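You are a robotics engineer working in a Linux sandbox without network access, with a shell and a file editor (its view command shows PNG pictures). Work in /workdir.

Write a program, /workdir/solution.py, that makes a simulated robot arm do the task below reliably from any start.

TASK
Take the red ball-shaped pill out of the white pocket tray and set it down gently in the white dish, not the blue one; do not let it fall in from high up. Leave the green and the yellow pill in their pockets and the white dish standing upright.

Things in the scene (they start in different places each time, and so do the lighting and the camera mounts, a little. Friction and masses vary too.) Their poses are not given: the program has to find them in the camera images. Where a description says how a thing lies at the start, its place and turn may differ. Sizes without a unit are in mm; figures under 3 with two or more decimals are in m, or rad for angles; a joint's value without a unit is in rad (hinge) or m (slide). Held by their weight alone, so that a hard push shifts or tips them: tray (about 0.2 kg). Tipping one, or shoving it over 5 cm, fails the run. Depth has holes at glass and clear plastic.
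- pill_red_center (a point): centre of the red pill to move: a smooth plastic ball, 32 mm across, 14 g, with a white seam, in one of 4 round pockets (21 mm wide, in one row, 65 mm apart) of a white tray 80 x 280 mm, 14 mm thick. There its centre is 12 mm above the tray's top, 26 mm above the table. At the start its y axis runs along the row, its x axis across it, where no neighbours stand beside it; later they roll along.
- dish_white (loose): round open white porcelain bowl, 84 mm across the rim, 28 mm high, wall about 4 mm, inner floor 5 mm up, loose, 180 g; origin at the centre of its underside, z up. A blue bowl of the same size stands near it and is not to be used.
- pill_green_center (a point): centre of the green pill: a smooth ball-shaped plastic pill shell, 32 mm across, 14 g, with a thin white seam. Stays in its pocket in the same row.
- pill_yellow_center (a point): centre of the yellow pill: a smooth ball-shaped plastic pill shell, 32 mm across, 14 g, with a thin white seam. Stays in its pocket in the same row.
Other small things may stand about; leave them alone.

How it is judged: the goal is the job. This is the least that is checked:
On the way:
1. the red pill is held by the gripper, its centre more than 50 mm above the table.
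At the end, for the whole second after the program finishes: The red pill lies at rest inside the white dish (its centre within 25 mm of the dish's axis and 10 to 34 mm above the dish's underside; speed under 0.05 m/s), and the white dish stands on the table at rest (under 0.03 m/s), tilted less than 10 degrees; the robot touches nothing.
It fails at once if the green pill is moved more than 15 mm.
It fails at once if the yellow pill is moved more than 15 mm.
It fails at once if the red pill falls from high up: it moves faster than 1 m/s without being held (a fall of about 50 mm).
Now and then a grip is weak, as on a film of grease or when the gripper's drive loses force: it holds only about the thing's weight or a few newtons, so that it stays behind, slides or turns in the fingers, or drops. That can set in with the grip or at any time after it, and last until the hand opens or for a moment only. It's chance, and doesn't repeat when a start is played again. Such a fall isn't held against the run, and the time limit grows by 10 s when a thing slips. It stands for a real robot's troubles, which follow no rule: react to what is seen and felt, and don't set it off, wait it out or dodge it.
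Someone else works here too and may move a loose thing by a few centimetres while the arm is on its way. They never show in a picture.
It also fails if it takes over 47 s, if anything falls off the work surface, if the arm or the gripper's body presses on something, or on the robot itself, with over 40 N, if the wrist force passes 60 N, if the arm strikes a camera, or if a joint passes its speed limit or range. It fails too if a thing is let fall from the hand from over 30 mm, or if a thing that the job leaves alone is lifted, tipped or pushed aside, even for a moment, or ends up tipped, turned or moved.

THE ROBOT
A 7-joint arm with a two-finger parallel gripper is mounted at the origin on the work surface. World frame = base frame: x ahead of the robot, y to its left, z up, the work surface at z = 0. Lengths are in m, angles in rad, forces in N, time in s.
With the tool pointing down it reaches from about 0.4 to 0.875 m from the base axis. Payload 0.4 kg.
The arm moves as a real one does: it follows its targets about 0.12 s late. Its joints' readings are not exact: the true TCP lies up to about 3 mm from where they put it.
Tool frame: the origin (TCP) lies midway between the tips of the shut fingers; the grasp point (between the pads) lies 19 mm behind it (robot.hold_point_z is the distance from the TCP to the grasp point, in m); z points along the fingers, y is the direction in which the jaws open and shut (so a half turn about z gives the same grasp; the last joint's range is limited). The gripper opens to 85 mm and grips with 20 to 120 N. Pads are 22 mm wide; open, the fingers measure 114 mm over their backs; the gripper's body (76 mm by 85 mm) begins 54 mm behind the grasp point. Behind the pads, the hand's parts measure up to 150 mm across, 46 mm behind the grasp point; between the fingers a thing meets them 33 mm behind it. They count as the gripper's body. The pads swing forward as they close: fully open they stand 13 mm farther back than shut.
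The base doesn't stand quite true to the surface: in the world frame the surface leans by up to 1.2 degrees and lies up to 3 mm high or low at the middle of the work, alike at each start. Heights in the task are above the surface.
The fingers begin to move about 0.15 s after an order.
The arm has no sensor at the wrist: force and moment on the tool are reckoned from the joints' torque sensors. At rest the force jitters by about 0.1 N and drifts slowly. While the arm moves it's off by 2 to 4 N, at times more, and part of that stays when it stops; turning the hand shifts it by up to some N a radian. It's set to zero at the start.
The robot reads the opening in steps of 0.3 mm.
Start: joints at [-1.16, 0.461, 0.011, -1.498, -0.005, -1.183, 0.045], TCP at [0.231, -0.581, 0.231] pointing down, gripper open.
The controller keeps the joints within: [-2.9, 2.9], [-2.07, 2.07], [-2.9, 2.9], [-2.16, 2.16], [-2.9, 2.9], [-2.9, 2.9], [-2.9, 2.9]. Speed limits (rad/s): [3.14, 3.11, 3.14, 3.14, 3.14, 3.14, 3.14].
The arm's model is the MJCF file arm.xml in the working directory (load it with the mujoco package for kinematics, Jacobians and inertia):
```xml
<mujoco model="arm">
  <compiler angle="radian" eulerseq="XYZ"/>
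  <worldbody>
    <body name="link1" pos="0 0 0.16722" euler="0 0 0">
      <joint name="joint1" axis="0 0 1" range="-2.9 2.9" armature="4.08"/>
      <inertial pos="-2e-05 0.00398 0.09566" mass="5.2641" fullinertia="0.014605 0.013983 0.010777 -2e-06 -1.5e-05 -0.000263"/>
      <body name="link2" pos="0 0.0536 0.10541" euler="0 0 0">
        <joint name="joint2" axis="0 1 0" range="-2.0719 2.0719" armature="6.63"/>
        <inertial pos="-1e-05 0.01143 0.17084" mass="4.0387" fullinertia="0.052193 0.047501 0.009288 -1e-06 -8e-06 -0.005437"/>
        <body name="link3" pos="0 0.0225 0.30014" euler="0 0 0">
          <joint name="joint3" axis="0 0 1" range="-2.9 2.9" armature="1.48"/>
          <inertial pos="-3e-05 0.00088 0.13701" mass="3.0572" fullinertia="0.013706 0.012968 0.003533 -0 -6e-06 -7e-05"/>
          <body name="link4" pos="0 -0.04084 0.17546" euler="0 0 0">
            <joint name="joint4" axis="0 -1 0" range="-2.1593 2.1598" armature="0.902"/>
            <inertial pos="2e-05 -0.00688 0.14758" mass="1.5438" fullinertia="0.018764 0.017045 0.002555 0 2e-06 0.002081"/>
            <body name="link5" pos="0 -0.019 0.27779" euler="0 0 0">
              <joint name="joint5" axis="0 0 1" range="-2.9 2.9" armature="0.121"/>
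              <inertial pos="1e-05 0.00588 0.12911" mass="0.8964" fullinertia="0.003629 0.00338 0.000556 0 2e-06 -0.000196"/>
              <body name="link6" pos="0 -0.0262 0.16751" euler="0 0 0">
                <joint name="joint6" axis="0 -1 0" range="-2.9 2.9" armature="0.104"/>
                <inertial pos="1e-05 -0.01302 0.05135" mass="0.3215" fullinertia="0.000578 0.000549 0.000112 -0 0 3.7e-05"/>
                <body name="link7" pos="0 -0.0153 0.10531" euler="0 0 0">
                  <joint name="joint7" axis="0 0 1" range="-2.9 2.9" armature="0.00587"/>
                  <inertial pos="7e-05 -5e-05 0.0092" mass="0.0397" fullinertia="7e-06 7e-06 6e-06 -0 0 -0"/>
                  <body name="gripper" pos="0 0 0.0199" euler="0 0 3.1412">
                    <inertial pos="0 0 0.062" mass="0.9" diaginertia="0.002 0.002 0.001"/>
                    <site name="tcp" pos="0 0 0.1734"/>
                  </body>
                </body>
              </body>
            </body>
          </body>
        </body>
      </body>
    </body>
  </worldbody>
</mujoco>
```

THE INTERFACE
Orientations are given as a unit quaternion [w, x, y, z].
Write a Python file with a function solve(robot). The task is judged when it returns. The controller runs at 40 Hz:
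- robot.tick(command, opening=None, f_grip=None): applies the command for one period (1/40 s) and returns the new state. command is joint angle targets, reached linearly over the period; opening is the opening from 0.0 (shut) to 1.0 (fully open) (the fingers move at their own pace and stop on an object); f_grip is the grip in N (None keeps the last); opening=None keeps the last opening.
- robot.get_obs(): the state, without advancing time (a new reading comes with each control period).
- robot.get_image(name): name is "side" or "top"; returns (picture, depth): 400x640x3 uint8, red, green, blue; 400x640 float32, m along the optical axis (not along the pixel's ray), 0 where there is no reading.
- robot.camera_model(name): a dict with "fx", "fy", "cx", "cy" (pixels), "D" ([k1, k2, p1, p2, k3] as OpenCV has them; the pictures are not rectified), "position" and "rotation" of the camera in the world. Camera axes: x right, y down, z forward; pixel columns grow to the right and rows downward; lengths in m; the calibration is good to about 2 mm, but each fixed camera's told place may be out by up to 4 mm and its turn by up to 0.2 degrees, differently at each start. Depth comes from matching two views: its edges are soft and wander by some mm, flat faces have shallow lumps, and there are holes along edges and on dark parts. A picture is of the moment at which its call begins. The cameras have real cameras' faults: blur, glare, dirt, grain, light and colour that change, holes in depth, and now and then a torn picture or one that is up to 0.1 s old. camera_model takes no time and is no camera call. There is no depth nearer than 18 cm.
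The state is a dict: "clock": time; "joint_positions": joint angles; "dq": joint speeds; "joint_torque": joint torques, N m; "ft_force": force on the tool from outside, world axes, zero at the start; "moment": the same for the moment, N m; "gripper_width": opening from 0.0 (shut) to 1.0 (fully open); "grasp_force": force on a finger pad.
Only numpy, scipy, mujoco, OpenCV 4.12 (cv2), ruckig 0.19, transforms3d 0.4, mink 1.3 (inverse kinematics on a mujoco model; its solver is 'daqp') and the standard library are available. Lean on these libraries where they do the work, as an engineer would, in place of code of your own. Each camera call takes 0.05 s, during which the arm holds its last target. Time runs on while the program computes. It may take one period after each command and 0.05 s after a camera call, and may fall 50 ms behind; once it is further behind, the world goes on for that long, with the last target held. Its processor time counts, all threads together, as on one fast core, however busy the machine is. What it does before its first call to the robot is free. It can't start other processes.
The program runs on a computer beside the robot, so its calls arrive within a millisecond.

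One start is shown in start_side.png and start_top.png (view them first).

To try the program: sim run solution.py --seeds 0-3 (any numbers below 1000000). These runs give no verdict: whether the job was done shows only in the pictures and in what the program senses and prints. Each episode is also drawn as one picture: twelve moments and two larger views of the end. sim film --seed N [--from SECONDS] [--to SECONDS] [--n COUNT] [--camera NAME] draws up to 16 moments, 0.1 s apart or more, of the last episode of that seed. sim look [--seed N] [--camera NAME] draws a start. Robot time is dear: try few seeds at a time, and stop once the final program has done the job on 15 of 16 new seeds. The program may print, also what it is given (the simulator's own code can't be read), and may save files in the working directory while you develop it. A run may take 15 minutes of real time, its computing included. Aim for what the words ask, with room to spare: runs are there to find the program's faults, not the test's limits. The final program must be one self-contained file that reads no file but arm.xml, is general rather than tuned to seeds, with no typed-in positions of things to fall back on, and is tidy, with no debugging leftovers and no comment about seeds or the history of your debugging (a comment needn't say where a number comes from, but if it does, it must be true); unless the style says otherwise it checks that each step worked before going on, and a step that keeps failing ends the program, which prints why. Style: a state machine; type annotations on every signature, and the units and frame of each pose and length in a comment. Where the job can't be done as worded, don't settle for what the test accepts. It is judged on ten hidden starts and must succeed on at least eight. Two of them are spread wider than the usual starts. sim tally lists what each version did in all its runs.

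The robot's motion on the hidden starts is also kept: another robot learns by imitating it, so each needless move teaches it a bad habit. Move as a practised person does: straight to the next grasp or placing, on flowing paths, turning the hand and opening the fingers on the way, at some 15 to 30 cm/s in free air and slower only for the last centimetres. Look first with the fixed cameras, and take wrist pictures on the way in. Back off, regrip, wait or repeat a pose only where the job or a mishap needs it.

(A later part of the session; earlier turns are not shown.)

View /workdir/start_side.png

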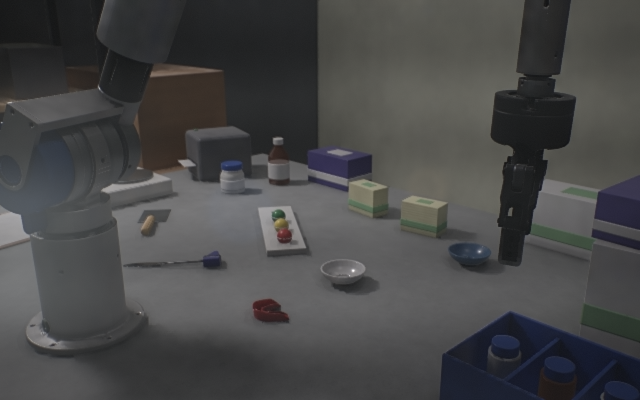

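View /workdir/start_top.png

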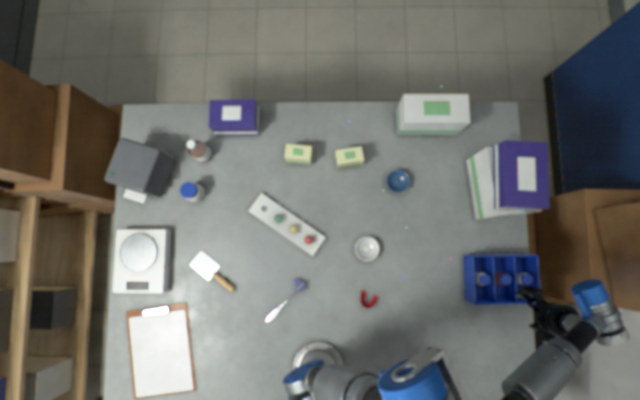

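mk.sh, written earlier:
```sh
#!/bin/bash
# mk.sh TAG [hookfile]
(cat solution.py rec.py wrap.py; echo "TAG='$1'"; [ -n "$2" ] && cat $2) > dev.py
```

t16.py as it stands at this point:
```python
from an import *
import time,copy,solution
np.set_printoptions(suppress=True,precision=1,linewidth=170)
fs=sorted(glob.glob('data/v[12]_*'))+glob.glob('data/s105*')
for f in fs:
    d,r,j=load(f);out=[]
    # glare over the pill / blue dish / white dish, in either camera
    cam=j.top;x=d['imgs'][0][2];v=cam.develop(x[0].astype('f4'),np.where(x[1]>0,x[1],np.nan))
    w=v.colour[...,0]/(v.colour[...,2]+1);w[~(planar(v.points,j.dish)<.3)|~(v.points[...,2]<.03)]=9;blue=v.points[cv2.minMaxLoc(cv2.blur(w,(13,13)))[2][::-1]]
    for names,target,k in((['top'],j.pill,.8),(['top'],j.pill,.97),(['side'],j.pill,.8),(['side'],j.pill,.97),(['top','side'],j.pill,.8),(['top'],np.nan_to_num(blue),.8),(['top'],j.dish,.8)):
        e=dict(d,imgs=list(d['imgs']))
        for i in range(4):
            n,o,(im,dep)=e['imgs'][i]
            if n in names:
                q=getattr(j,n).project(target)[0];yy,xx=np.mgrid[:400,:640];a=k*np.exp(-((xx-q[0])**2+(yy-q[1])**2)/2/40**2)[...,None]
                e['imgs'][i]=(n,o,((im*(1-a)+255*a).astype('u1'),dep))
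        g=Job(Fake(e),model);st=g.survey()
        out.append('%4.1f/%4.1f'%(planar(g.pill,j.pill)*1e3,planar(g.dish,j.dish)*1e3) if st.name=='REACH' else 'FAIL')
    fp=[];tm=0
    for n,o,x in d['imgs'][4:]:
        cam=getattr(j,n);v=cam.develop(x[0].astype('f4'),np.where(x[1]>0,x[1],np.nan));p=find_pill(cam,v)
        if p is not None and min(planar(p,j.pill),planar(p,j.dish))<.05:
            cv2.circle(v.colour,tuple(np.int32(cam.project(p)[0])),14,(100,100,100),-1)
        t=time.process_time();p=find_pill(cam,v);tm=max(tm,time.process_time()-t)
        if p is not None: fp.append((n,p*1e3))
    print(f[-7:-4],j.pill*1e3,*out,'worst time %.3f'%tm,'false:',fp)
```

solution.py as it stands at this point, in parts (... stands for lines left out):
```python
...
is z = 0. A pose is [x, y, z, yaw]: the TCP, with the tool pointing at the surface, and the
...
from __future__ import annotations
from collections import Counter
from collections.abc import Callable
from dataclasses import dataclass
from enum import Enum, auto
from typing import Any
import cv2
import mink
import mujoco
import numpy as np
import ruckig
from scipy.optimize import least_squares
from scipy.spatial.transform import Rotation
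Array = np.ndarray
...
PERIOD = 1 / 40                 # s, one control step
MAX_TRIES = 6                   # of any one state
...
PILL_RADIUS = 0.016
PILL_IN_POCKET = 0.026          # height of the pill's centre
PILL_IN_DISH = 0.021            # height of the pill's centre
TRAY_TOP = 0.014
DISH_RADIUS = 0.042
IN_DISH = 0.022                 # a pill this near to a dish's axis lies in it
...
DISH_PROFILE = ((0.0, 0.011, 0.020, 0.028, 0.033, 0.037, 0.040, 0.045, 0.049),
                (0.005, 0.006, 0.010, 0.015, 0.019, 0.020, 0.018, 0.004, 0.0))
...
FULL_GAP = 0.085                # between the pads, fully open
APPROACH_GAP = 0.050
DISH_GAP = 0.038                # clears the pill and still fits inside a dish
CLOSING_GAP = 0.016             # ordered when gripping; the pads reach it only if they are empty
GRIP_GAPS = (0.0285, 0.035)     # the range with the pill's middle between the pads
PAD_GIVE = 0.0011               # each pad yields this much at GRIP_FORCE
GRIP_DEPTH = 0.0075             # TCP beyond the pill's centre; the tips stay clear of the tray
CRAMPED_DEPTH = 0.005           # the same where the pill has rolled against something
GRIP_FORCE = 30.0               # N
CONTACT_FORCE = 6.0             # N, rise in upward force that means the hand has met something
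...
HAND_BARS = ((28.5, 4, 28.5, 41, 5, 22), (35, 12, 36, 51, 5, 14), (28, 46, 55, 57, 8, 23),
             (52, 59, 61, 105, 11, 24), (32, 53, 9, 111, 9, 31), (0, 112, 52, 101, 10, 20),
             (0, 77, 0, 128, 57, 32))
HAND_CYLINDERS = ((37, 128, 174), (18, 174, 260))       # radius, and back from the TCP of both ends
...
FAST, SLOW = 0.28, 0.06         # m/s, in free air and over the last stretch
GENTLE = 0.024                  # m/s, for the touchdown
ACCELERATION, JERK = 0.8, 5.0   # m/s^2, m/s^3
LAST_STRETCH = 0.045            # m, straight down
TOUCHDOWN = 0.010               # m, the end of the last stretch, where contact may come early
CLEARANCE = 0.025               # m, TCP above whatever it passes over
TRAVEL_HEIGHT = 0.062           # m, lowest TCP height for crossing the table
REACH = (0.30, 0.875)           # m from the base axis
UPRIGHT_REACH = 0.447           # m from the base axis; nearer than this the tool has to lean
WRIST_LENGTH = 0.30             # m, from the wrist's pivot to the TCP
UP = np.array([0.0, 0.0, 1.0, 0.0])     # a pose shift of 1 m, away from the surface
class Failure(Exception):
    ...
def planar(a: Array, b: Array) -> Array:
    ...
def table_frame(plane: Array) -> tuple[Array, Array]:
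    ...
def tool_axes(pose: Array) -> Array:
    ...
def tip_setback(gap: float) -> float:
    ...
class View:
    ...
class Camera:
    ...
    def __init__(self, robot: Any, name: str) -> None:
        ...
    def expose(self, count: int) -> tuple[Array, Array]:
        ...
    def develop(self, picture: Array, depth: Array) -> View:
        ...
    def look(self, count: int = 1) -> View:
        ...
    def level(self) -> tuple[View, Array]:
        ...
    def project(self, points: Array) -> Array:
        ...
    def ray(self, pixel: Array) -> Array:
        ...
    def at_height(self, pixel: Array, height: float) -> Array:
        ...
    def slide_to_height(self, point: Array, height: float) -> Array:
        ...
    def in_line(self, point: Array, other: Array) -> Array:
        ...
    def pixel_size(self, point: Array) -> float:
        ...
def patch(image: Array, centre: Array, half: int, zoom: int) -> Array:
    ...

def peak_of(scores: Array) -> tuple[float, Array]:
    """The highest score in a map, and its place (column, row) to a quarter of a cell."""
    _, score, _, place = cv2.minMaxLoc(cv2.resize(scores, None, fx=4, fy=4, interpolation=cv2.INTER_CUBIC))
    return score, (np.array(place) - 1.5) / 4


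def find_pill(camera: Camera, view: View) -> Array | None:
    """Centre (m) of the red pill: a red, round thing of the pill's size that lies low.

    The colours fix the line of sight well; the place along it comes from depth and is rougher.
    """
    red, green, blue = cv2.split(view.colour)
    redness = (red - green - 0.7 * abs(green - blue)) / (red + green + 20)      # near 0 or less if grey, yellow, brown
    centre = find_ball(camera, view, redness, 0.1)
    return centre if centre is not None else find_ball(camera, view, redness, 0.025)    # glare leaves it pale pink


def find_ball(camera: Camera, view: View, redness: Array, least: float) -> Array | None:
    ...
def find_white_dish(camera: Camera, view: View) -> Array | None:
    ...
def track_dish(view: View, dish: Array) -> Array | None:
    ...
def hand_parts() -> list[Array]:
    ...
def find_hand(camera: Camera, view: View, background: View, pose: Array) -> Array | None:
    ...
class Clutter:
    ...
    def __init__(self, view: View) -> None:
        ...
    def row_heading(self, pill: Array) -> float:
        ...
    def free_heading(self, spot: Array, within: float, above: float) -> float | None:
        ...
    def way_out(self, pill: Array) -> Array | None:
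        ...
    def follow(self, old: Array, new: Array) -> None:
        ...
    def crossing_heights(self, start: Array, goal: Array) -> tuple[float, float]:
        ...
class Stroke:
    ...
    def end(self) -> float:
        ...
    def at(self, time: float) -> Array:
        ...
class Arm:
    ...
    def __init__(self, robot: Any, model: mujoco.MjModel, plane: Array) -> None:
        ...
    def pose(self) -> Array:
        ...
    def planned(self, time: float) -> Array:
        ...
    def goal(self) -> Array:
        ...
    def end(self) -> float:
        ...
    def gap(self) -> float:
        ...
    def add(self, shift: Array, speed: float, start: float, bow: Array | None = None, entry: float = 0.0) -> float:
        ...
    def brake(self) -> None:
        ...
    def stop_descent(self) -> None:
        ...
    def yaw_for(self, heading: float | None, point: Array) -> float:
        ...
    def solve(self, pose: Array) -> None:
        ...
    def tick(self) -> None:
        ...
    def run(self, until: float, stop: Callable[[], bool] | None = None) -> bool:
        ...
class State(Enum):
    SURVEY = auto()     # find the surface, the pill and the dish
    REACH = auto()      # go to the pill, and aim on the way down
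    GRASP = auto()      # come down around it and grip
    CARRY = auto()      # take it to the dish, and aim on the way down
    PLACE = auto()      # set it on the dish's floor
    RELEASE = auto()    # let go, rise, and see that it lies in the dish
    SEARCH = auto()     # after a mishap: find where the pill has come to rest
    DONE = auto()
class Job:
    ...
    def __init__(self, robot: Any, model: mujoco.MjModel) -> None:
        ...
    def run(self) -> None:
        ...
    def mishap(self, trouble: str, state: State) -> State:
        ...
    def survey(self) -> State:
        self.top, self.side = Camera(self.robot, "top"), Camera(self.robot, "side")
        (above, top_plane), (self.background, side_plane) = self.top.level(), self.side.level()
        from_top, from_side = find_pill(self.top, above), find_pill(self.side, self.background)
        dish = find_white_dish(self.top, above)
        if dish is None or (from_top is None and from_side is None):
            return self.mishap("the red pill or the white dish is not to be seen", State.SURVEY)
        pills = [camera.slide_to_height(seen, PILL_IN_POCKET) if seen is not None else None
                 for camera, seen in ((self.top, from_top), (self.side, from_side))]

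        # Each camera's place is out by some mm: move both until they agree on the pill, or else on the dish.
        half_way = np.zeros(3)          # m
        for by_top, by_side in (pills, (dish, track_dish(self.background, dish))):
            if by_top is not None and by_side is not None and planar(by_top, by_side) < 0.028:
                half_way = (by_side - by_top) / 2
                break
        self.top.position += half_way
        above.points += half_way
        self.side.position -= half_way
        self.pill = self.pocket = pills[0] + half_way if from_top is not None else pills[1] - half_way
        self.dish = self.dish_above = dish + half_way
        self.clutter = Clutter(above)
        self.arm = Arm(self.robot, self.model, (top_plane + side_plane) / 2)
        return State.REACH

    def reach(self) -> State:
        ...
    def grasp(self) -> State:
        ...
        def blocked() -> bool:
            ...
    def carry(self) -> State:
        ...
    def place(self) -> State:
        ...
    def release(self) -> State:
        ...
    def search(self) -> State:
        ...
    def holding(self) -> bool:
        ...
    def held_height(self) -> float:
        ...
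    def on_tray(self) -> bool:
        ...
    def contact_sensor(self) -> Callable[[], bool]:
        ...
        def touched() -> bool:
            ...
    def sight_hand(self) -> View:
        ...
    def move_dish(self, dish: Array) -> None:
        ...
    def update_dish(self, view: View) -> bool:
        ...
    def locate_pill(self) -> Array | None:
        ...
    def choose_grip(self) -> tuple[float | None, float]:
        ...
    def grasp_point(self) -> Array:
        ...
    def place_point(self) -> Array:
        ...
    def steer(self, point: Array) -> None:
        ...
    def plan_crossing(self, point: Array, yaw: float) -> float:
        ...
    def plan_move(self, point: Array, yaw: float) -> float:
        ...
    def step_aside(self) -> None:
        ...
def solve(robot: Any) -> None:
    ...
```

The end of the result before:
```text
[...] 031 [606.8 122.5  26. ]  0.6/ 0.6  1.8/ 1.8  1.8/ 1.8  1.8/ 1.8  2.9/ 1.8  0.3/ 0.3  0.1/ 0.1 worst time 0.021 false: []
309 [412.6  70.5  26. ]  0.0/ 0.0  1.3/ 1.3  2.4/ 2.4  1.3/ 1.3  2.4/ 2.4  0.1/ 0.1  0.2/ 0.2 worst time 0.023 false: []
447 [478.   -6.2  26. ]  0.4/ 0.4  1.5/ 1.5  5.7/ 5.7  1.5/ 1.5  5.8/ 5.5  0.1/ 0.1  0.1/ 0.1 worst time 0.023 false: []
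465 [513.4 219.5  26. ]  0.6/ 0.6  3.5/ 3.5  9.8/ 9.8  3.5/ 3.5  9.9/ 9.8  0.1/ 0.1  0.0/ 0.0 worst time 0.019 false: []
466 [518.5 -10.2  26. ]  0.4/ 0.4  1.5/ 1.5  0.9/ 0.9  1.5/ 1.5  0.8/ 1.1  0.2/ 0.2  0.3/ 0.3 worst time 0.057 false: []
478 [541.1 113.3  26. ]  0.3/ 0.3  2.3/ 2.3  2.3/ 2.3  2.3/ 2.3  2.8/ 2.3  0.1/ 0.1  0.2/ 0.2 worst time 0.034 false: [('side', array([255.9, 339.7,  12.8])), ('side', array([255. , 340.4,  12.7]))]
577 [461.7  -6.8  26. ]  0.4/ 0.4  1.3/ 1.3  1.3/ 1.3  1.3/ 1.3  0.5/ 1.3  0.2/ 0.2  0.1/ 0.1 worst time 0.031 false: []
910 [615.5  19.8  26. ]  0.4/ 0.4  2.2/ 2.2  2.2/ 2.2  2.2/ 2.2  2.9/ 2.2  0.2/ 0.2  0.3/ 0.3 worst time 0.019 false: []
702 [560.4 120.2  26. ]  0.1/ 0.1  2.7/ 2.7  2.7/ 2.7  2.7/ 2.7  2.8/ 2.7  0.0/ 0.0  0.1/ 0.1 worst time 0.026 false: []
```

```bash
cd /workdir; python - <<'E'
s=open('solution.py').read()
def rep(a,b):
    global s
    assert s.count(a)==1,(s.count(a),a)
    s=s.replace(a,b)
def between(a,b,new):
    global s
    i=s.index(a);j=s.index(b,i);s=s[:i]+new+s[j:]
rep('def find_pill(camera: Camera, view: View) ->','def find_pill(camera: Camera, view: View, pale: bool = True) ->')
rep('''comes from depth and is rougher.
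''','''comes from depth and is rougher.
    With pale, a pill that glare has washed out to a bright pink will do, though it is found less exactly.
''')
rep('''    return centre if centre is not None else find_ball(camera, view, redness, 0.025)    # glare leaves it pale pink
''','''    if centre is None and pale:
        centre = find_ball(camera, view, redness * (green > 150), 0.025)
    return centre
''')
between('''        from_top, from_side = find_pill(self.top, above)''','''        self.clutter = Clutter(above)''','''        from_top, dish = find_pill(self.top, above), find_white_dish(self.top, above)
        from_side = find_pill(self.side, self.background, pale=from_top is None)
        if dish is None or (from_top is None and from_side is None):
            return self.mishap("the red pill or the white dish is not to be seen", State.SURVEY)
        pills = [camera.slide_to_height(seen, PILL_IN_POCKET) if seen is not None else None
                 for camera, seen in ((self.top, from_top), (self.side, from_side))]

        # Each camera's place is out by some mm: move both until they agree on the pill, or else on the dish.
        half_way = np.zeros(3)          # m
        for by_top, by_side in (pills, (dish, track_dish(self.background, dish))):
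            if by_top is not None and by_side is not None and planar(by_top, by_side) < 0.028:
                half_way = (by_side - by_top) / 2
                break
        self.top.position += half_way
        above.points += half_way
        self.side.position -= half_way
        self.pill = self.pocket = pills[0] + half_way if from_top is not None else pills[1] - half_way
        self.dish = self.dish_above = dish + half_way
''')
open('solution.py','w').write(s)
E
sed -i "s/(\['side'\],j.pill,.97)/(['side'],j.pill,.45)/" t16.py; python t16.py; awk 'length>120' solution.py
```

```text
111 [633.6  94.8  26. ]  0.2/ 0.2  2.7/ 2.7  2.7/ 2.7  3.5/ 3.5  3.0/ 2.7  0.2/ 0.2  0.1/ 0.1 worst time 0.008 false: []
129 [580.7 156.4  26. ]  0.3/ 0.3  1.2/ 1.2  1.2/ 1.2  1.2/ 1.2  1.2/ 1.2  0.2/ 0.2  0.2/ 0.2 worst time 0.005 false: []
707 [499.6  79.3  26. ]  0.7/ 0.7  0.7/ 0.7  0.7/ 0.7  0.2/ 0.2  3.6/ 0.7  0.2/ 0.2  0.2/ 0.2 worst time 0.008 false: []
0.1 s: the red pill or the white dish is not to be seen
844 [615.1  89.1  26. ]  2.6/ 2.6  2.6/ 2.6  2.6/ 2.6  2.6/ 2.6 FAIL  0.2/ 0.2  0.5/ 0.5 worst time 0.009 false: []
031 [606.8 122.5  26. ]  0.6/ 0.6  1.8/ 1.8  1.8/ 1.8  1.8/ 1.8  2.9/ 1.8  0.3/ 0.3  0.1/ 0.1 worst time 0.009 false: []
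309 [412.6  70.5  26. ]  0.0/ 0.0  1.3/ 1.3  1.3/ 1.3  1.7/ 1.7  1.3/ 1.3  0.1/ 0.1  0.2/ 0.2 worst time 0.012 false: []
447 [478.   -6.2  26. ]  0.4/ 0.4  1.5/ 1.5  1.5/ 1.5  1.5/ 1.5  0.8/ 1.5  0.1/ 0.1  0.1/ 0.1 worst time 0.014 false: []
465 [513.4 219.5  26. ]  0.6/ 0.6  3.5/ 3.5  3.5/ 3.5  4.0/ 4.0  2.6/ 3.5  0.1/ 0.1  0.0/ 0.0 worst time 0.009 false: []
466 [518.5 -10.2  26. ]  0.4/ 0.4  1.5/ 1.5  1.5/ 1.5  0.3/ 0.3  1.1/ 1.5  0.2/ 0.2  0.3/ 0.3 worst time 0.016 false: []
478 [541.1 113.3  26. ]  0.3/ 0.3  2.3/ 2.3  2.3/ 2.3  2.3/ 2.3  2.8/ 2.3  0.1/ 0.1  0.2/ 0.2 worst time 0.012 false: []
577 [461.7  -6.8  26. ]  0.4/ 0.4  1.3/ 1.3  1.3/ 1.3  0.2/ 0.2  0.5/ 1.3  0.2/ 0.2  0.1/ 0.1 worst time 0.009 false: []
910 [615.5  19.8  26. ]  0.4/ 0.4  2.2/ 2.2  2.2/ 2.2  2.2/ 2.2  2.9/ 2.2  0.2/ 0.2  0.3/ 0.3 worst time 0.005 false: []
702 [561.1 122.8  26. ]  0.2/ 0.0  5.4/ 0.0  0.0/ 0.0  0.0/ 0.0  0.2/ 0.0  0.0/ 0.0  0.2/ 0.0 worst time 0.014 false: []
```

```bash
cd /workdir; sim run solution.py --seeds 105 | grep -v drawn; sim run solution.py --seeds 200-215 | tee final.log | grep -v -e drawn -e 'printed:'; sim tally | tail -3; md5sum solution.py
```

```text
seed 105: ran (10.82 s)
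  peaks (forces smoothed over 0.04 s; joint_speed as a share of its limit): {'wrist_N': 1.57, 'joint_speed': 0.24}; upsets: ['dish_white was moved 29 mm at 2.0 s']
  printed:
    The red pill lies in the white dish.
1 run
seed 200: ran (10.3 s)
  peaks (forces smoothed over 0.04 s; joint_speed as a share of its limit): {'wrist_N': 2.2, 'joint_speed': 0.22}
    The red pill lies in the white dish.
seed 201: ran (10.42 s)
  peaks (forces smoothed over 0.04 s; joint_speed as a share of its limit): {'wrist_N': 1.36, 'joint_speed': 0.21}
    The red pill lies in the white dish.
seed 202: ran (10.62 s)
  peaks (forces smoothed over 0.04 s; joint_speed as a share of its limit): {'wrist_N': 1.5, 'joint_speed': 0.23}
    The red pill lies in the white dish.
seed 203: ran (10.4 s)
  peaks (forces smoothed over 0.04 s; joint_speed as a share of its limit): {'wrist_N': 1.36, 'joint_speed': 0.23}; upsets: ['dish_white was moved 23 mm at 2.0 s']
    The red pill lies in the white dish.
seed 204: ran (10.8 s)
  peaks (forces smoothed over 0.04 s; joint_speed as a share of its limit): {'wrist_N': 1.26, 'joint_speed': 0.22}
    The red pill lies in the white dish.
seed 205: ran (9.72 s)
  peaks (forces smoothed over 0.04 s; joint_speed as a share of its limit): {'wrist_N': 1.42, 'joint_speed': 0.32}; upsets: ['dish_white was moved 21 mm at 1.7 s']
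    The red pill lies in the white dish.
seed 206: ran (9.9 s)
  peaks (forces smoothed over 0.04 s; joint_speed as a share of its limit): {'wrist_N': 1.16, 'joint_speed': 0.25}; upsets: ['dish_white was moved 22 mm at 2.4 s']
    The red pill lies in the white dish.
seed 207: ran (9.8 s)
  peaks (forces smoothed over 0.04 s; joint_speed as a share of its limit): {'wrist_N': 1.4, 'joint_speed': 0.19}; upsets: ['dish_white was moved 16 mm at 1.1 s']
    The red pill lies in the white dish.
seed 208: ran (11.45 s)
  peaks (forces smoothed over 0.04 s; joint_speed as a share of its limit): {'wrist_N': 2.21, 'joint_speed': 0.21}
    The red pill lies in the white dish.
seed 209: ran (10.8 s)
  peaks (forces smoothed over 0.04 s; joint_speed as a share of its limit): {'wrist_N': 1.9, 'joint_speed': 0.22}
    The red pill lies in the white dish.
seed 210: ran (11.6 s)
  peaks (forces smoothed over 0.04 s; joint_speed as a share of its limit): {'wrist_N': 1.21, 'joint_speed': 0.26}; upsets: ['dish_white was moved 23 mm at 6.2 s']
    7.2 s: the dish has moved
    The red pill lies in the white dish.
seed 211: ran (9.97 s)
  peaks (forces smoothed over 0.04 s; joint_speed as a share of its limit): {'wrist_N': 4.69, 'joint_speed': 0.23}; upsets: ['dish_white was moved 22 mm at 2.3 s']
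    The red pill lies in the white dish.
seed 212: ran (10.2 s)
  peaks (forces smoothed over 0.04 s; joint_speed as a share of its limit): {'wrist_N': 1.15, 'joint_speed': 0.25}
    The red pill lies in the white dish.
seed 213: ran (11.1 s)
  peaks (forces smoothed over 0.04 s; joint_speed as a share of its limit): {'wrist_N': 1.6, 'joint_speed': 0.24}
    The red pill lies in the white dish.
seed 214: ran (10.02 s)
  peaks (forces smoothed over 0.04 s; joint_speed as a share of its limit): {'wrist_N': 1.13, 'joint_speed': 0.23}; upsets: ['dish_white was moved 24 mm at 2.4 s']
    The red pill lies in the white dish.
seed 215: ran (11.65 s)
  peaks (forces smoothed over 0.04 s; joint_speed as a share of its limit): {'wrist_N': 4.57, 'joint_speed': 0.19}; upsets: ['dish_white was moved 25 mm at 6.0 s']
    7.2 s: the dish has moved
    The red pill lies in the white dish.
16 run
version 10, solution.py: 8 runs, on seeds 100-107; peak wrist force 2 N, highest fall 0 mm, largest shift of a thing to be left alone 3 mm
version 11, dev.py: 1 runs, on seeds 105; peak wrist force 11 N, highest fall 0 mm, largest shift of a thing to be left alone 3 mm
version 12, solution.py as it stands: 17 runs, on seeds 105,200-215; peak wrist force 5 N, highest fall 0 mm, largest shift of a thing to be left alone 8 mm
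b3cc2583d8cf5f00c6da1ab598373269  solution.py
```

```bash
cd /workdir; python - <<'E'
import re,cv2,numpy as np
c=[]
for sd,p in re.findall(r'seed (\d+) drawn, picture: (\S+)',open('final.log').read()):
    im=cv2.imread(p)[675:,600:][150:330,160:500];im=cv2.resize(im,None,fx=1.4,fy=1.4,interpolation=cv2.INTER_CUBIC);cv2.putText(im,sd,(4,18),0,.6,(0,255,255),2);c.append(im)
cv2.imwrite('a.png',np.vstack([np.hstack(c[i:i+4]) for i in(0,4,8,12)]))
E
sim film --seed 211 --from 0 --to 9.5 --n 2 --camera top
```

View /workdir/a.png

```text
picture: /workdir/pics/part_1_211.png
```

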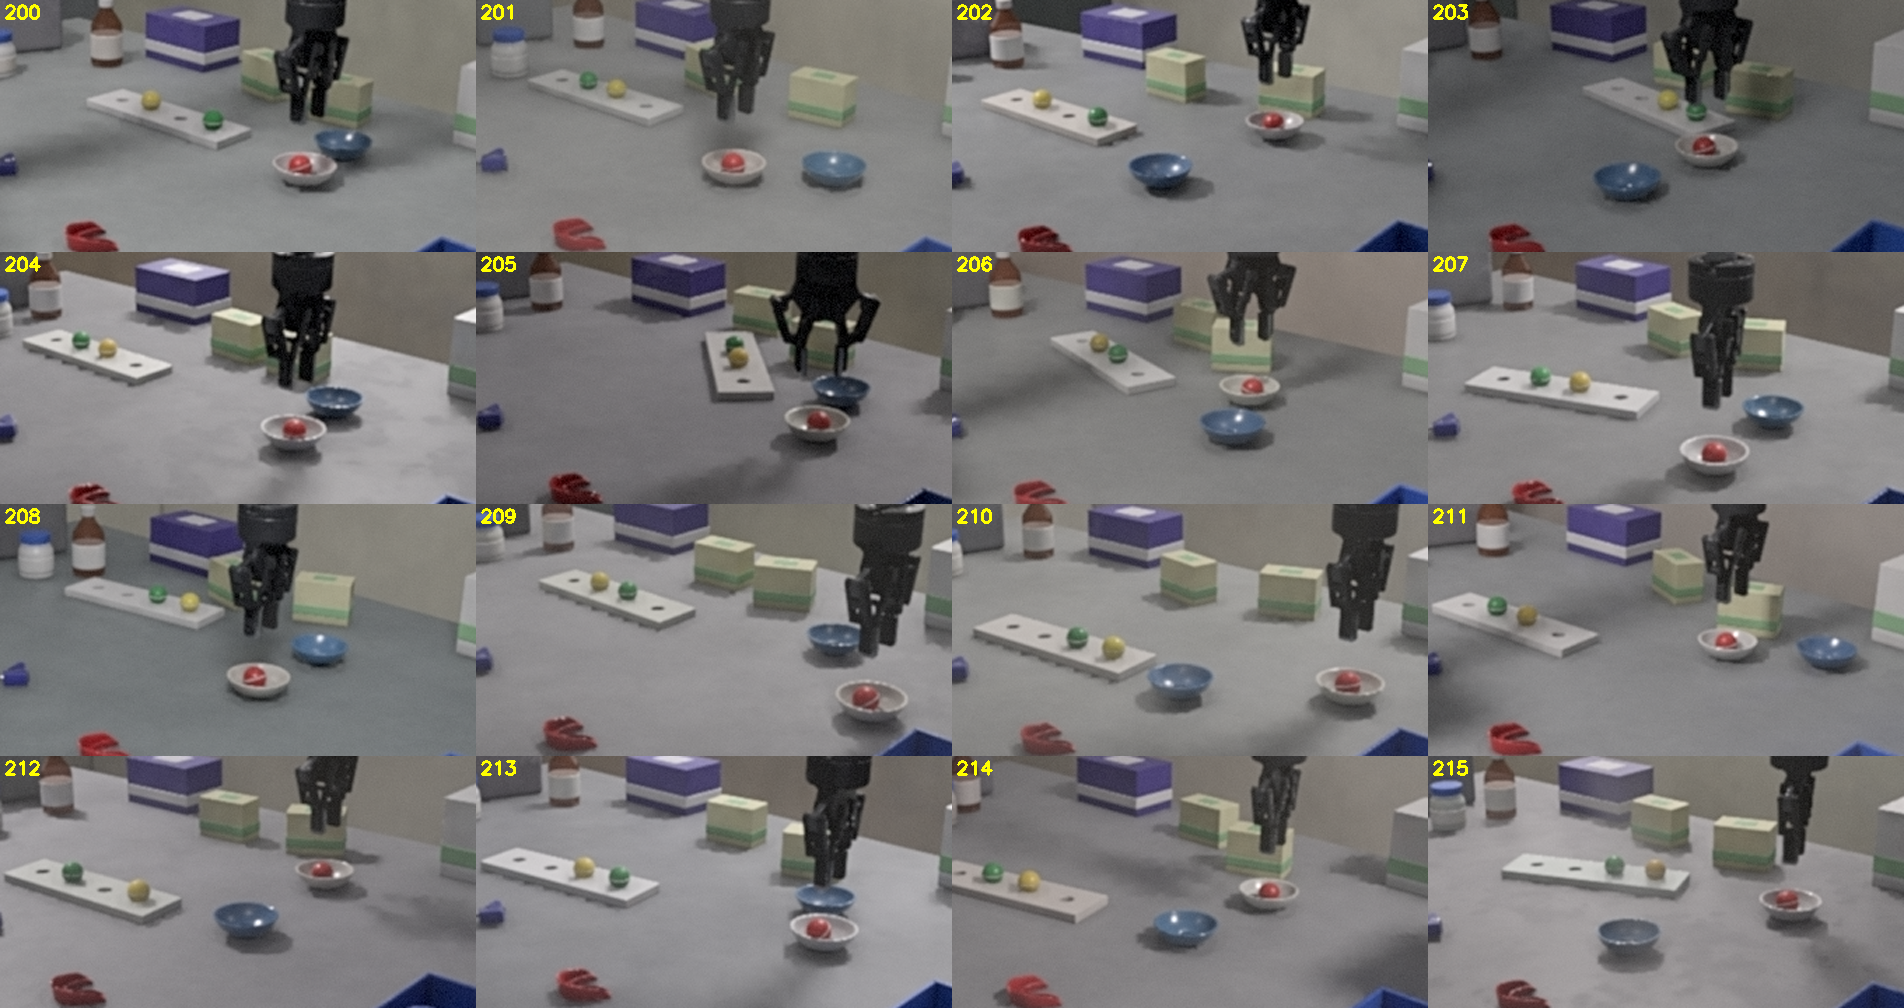

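```bash
cd /workdir; for s in $(seq 200 215); do sim film --seed $s --from 0 --to 9.4 --n 2 --camera top; done > films.log; python - <<'E'
import re,cv2,numpy as np
c=[]
for p in re.findall(r'picture: (\S+)',open('films.log').read()):
    im=cv2.imread(p);h,w=im.shape[:2]
    if not c: print(im.shape)
    W=400 if w==1200 else w//2
    a,b=im[:,:W].astype('f4'),im[:,W:2*W].astype('f4')
    d=np.clip(128+2.5*(cv2.GaussianBlur(b,(0,0),.7)-cv2.GaussianBlur(a,(0,0),.7)),0,255).astype('u1')[int(h*.25):int(h*.65),int(W*.25):int(W*.7)]
    d=cv2.resize(d,(450,300),interpolation=cv2.INTER_CUBIC);cv2.putText(d,p[-7:-4],(4,18),0,.6,(0,255,255),2);c.append(d)
cv2.imwrite('a.png',np.vstack([np.hstack(c[i:i+4]) for i in(0,4,8,12)]))
E
```

View /workdir/a.png

```text
(450, 1200, 3)
```

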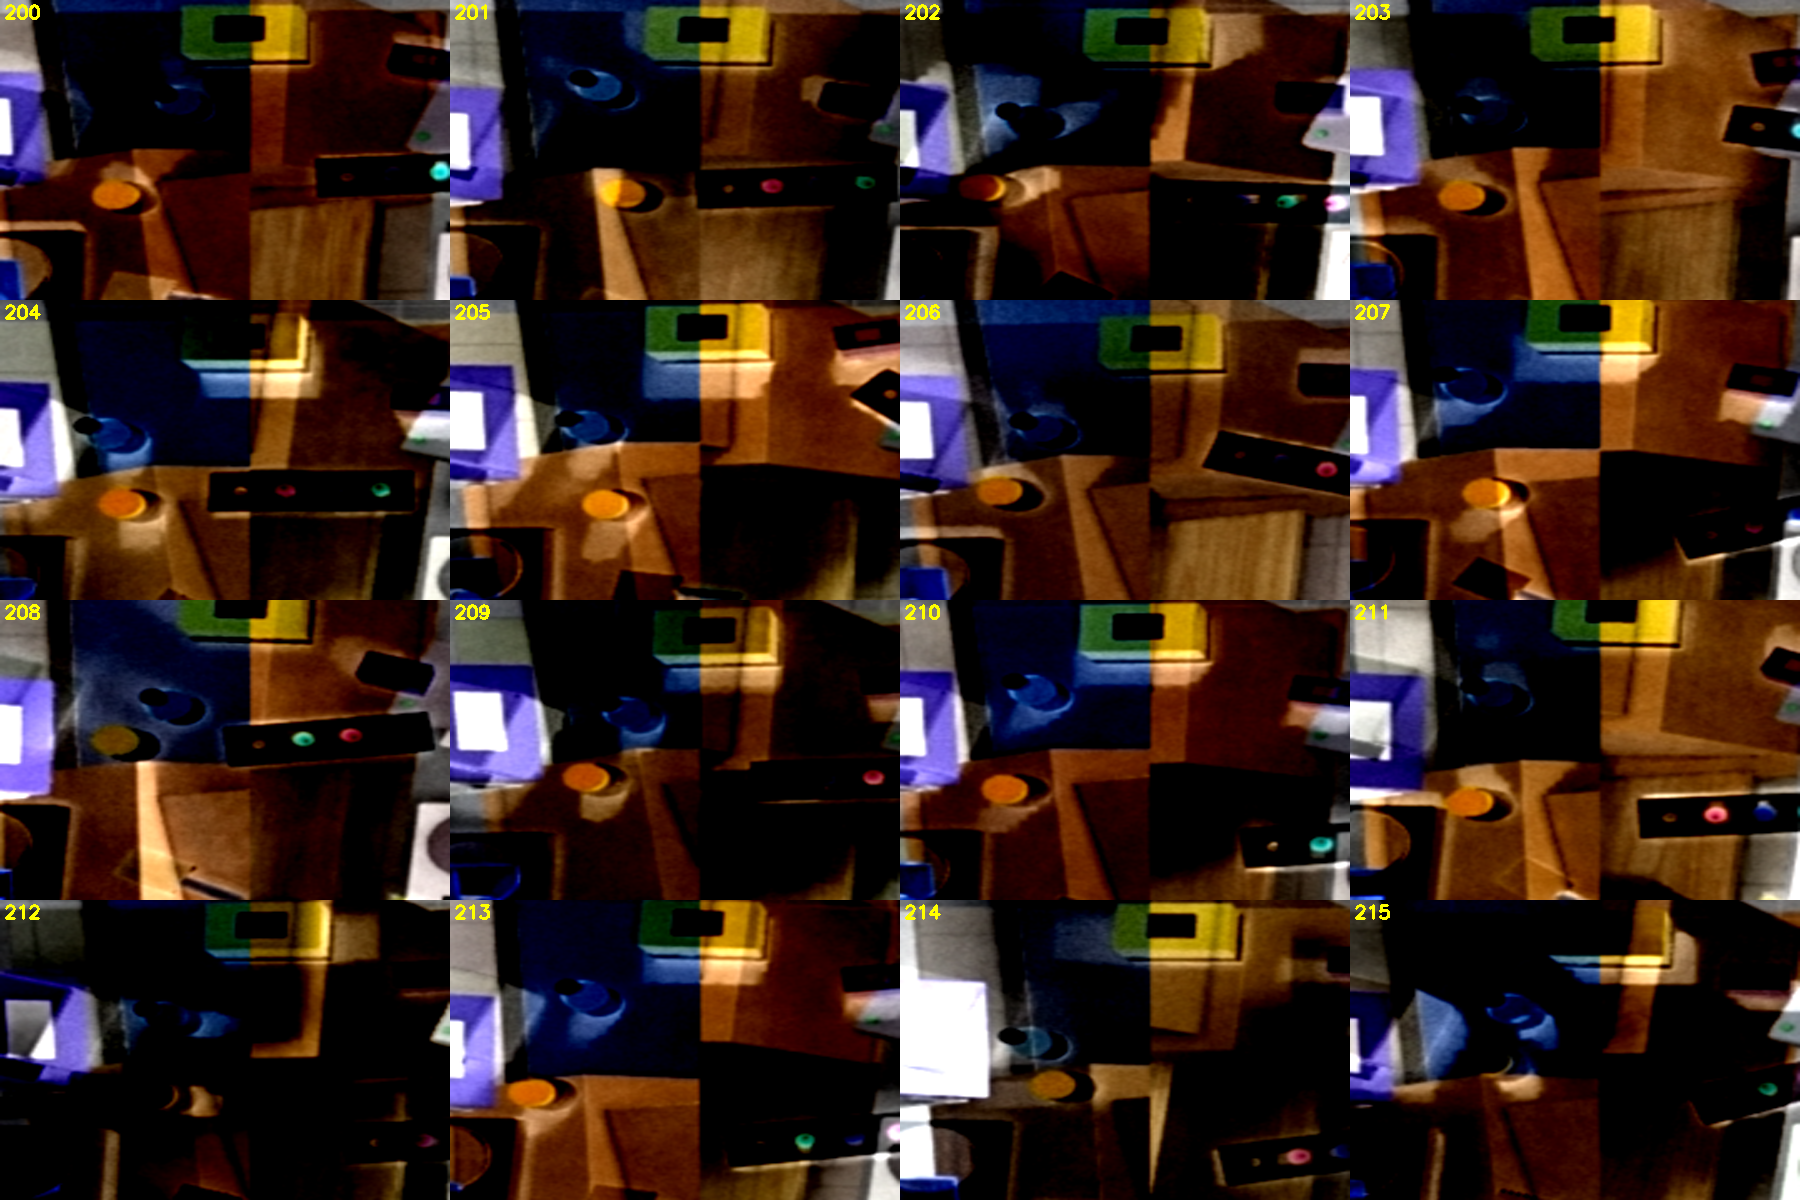

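```bash
cd /workdir; python - <<'E'
import re,cv2,numpy as np
c=[]
for p in re.findall(r'picture: (\S+)',open('films.log').read()):
    im=cv2.imread(p);a,b=im[:,:600].astype('f4'),im[:,600:].astype('f4')
    d=np.clip(128+2*(cv2.GaussianBlur(b,(0,0),.7)-cv2.GaussianBlur(a,(0,0),.7)),0,255).astype('u1')[135:285,190:415]
    d=cv2.resize(d,(450,300),interpolation=cv2.INTER_CUBIC);cv2.putText(d,p[-7:-4],(4,18),0,.6,(0,255,255),2);c.append(d)
cv2.imwrite('a.png',np.vstack([np.hstack(c[i:i+4]) for i in(0,4,8,12)]))
E
```

View /workdir/a.png

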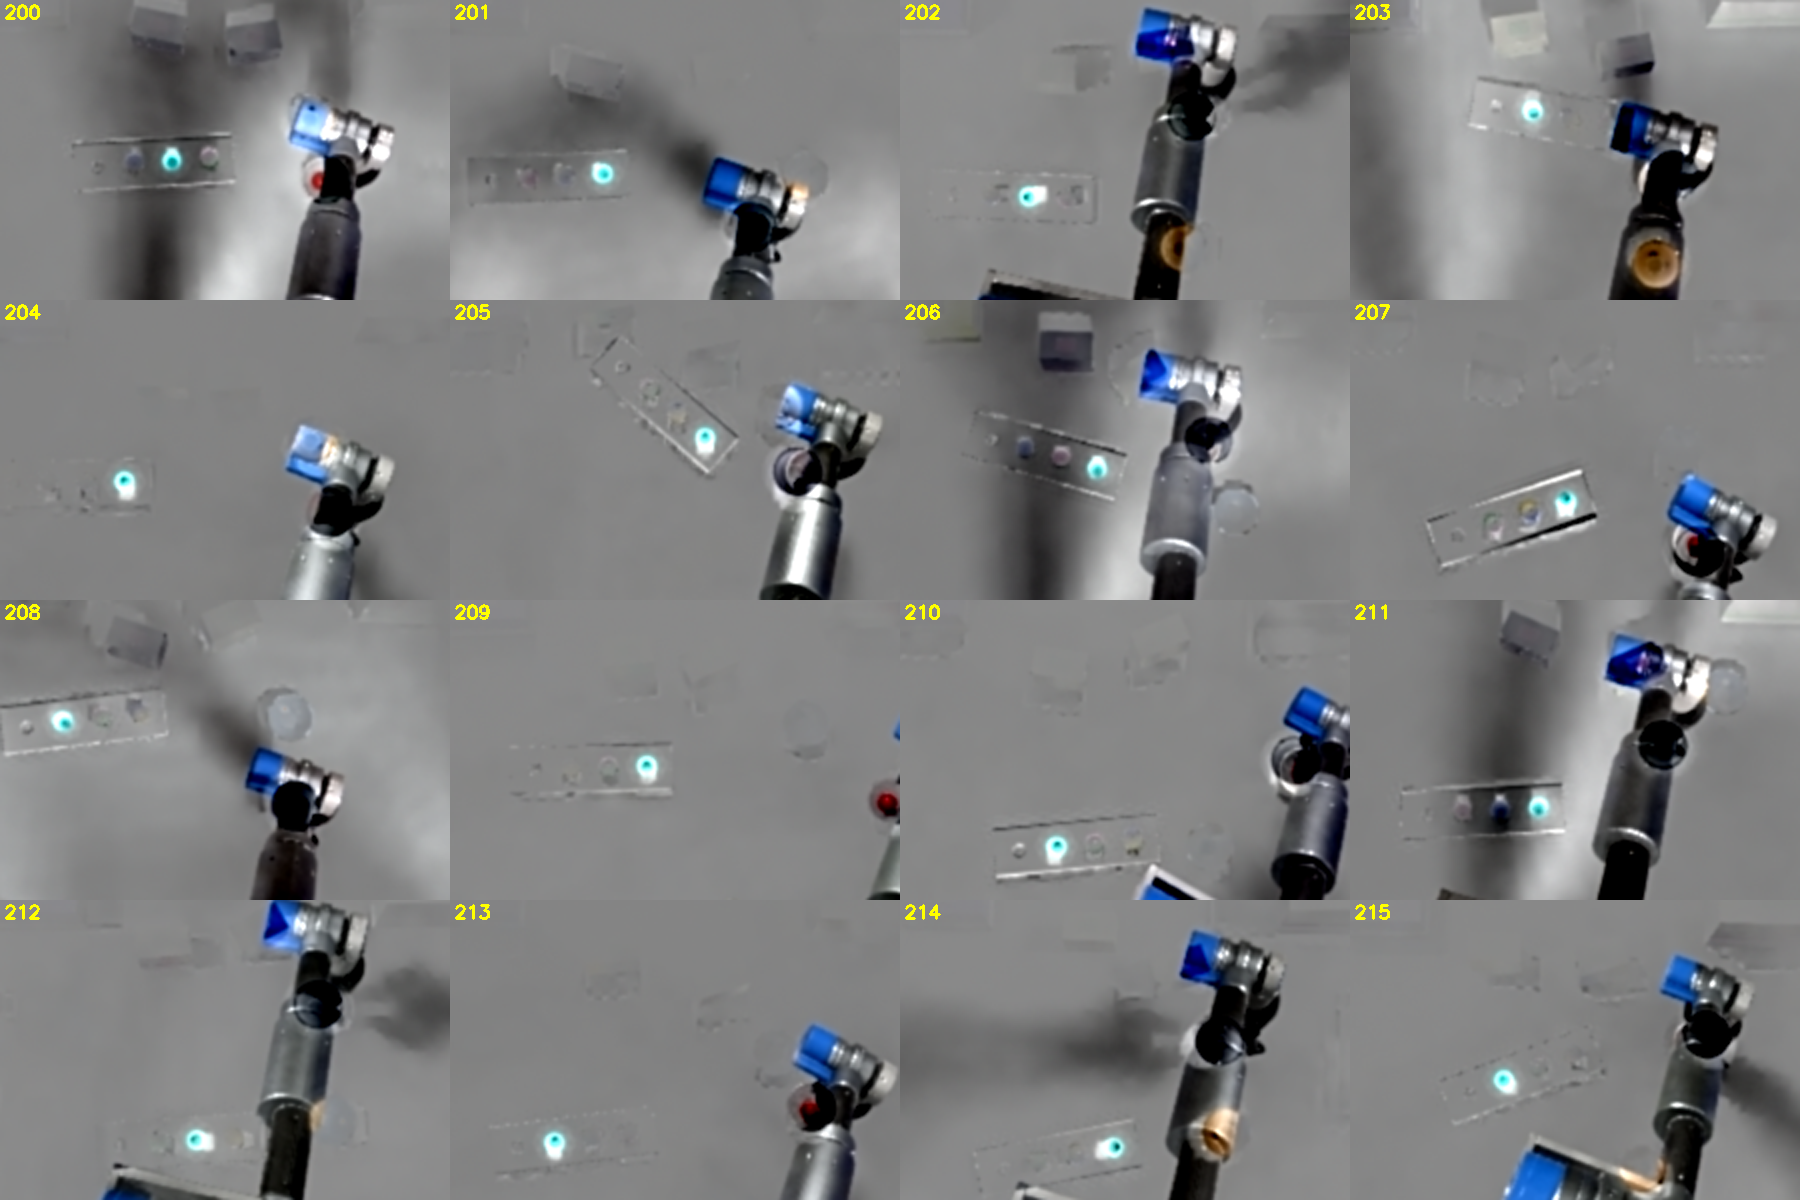

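```bash
cd /workdir; rm -rf data __pycache__ t[0-9]*.py p_*.py hook*.py h.py e1.py exp.py dev.py grab.py view.py common.py an.py rec.py wrap.py mk.sh hand.npy a.png b.png c*.png films.log final.log; ls; md5sum solution.py; sim tally | tail -1
```

```text
arm.xml
pics
solution.py
start_side.png
start_top.png
b3cc2583d8cf5f00c6da1ab598373269  solution.py
version 12, solution.py as it stands: 17 runs, on seeds 105,200-215; peak wrist force 5 N, highest fall 0 mm, largest shift of a thing to be left alone 8 mm
```

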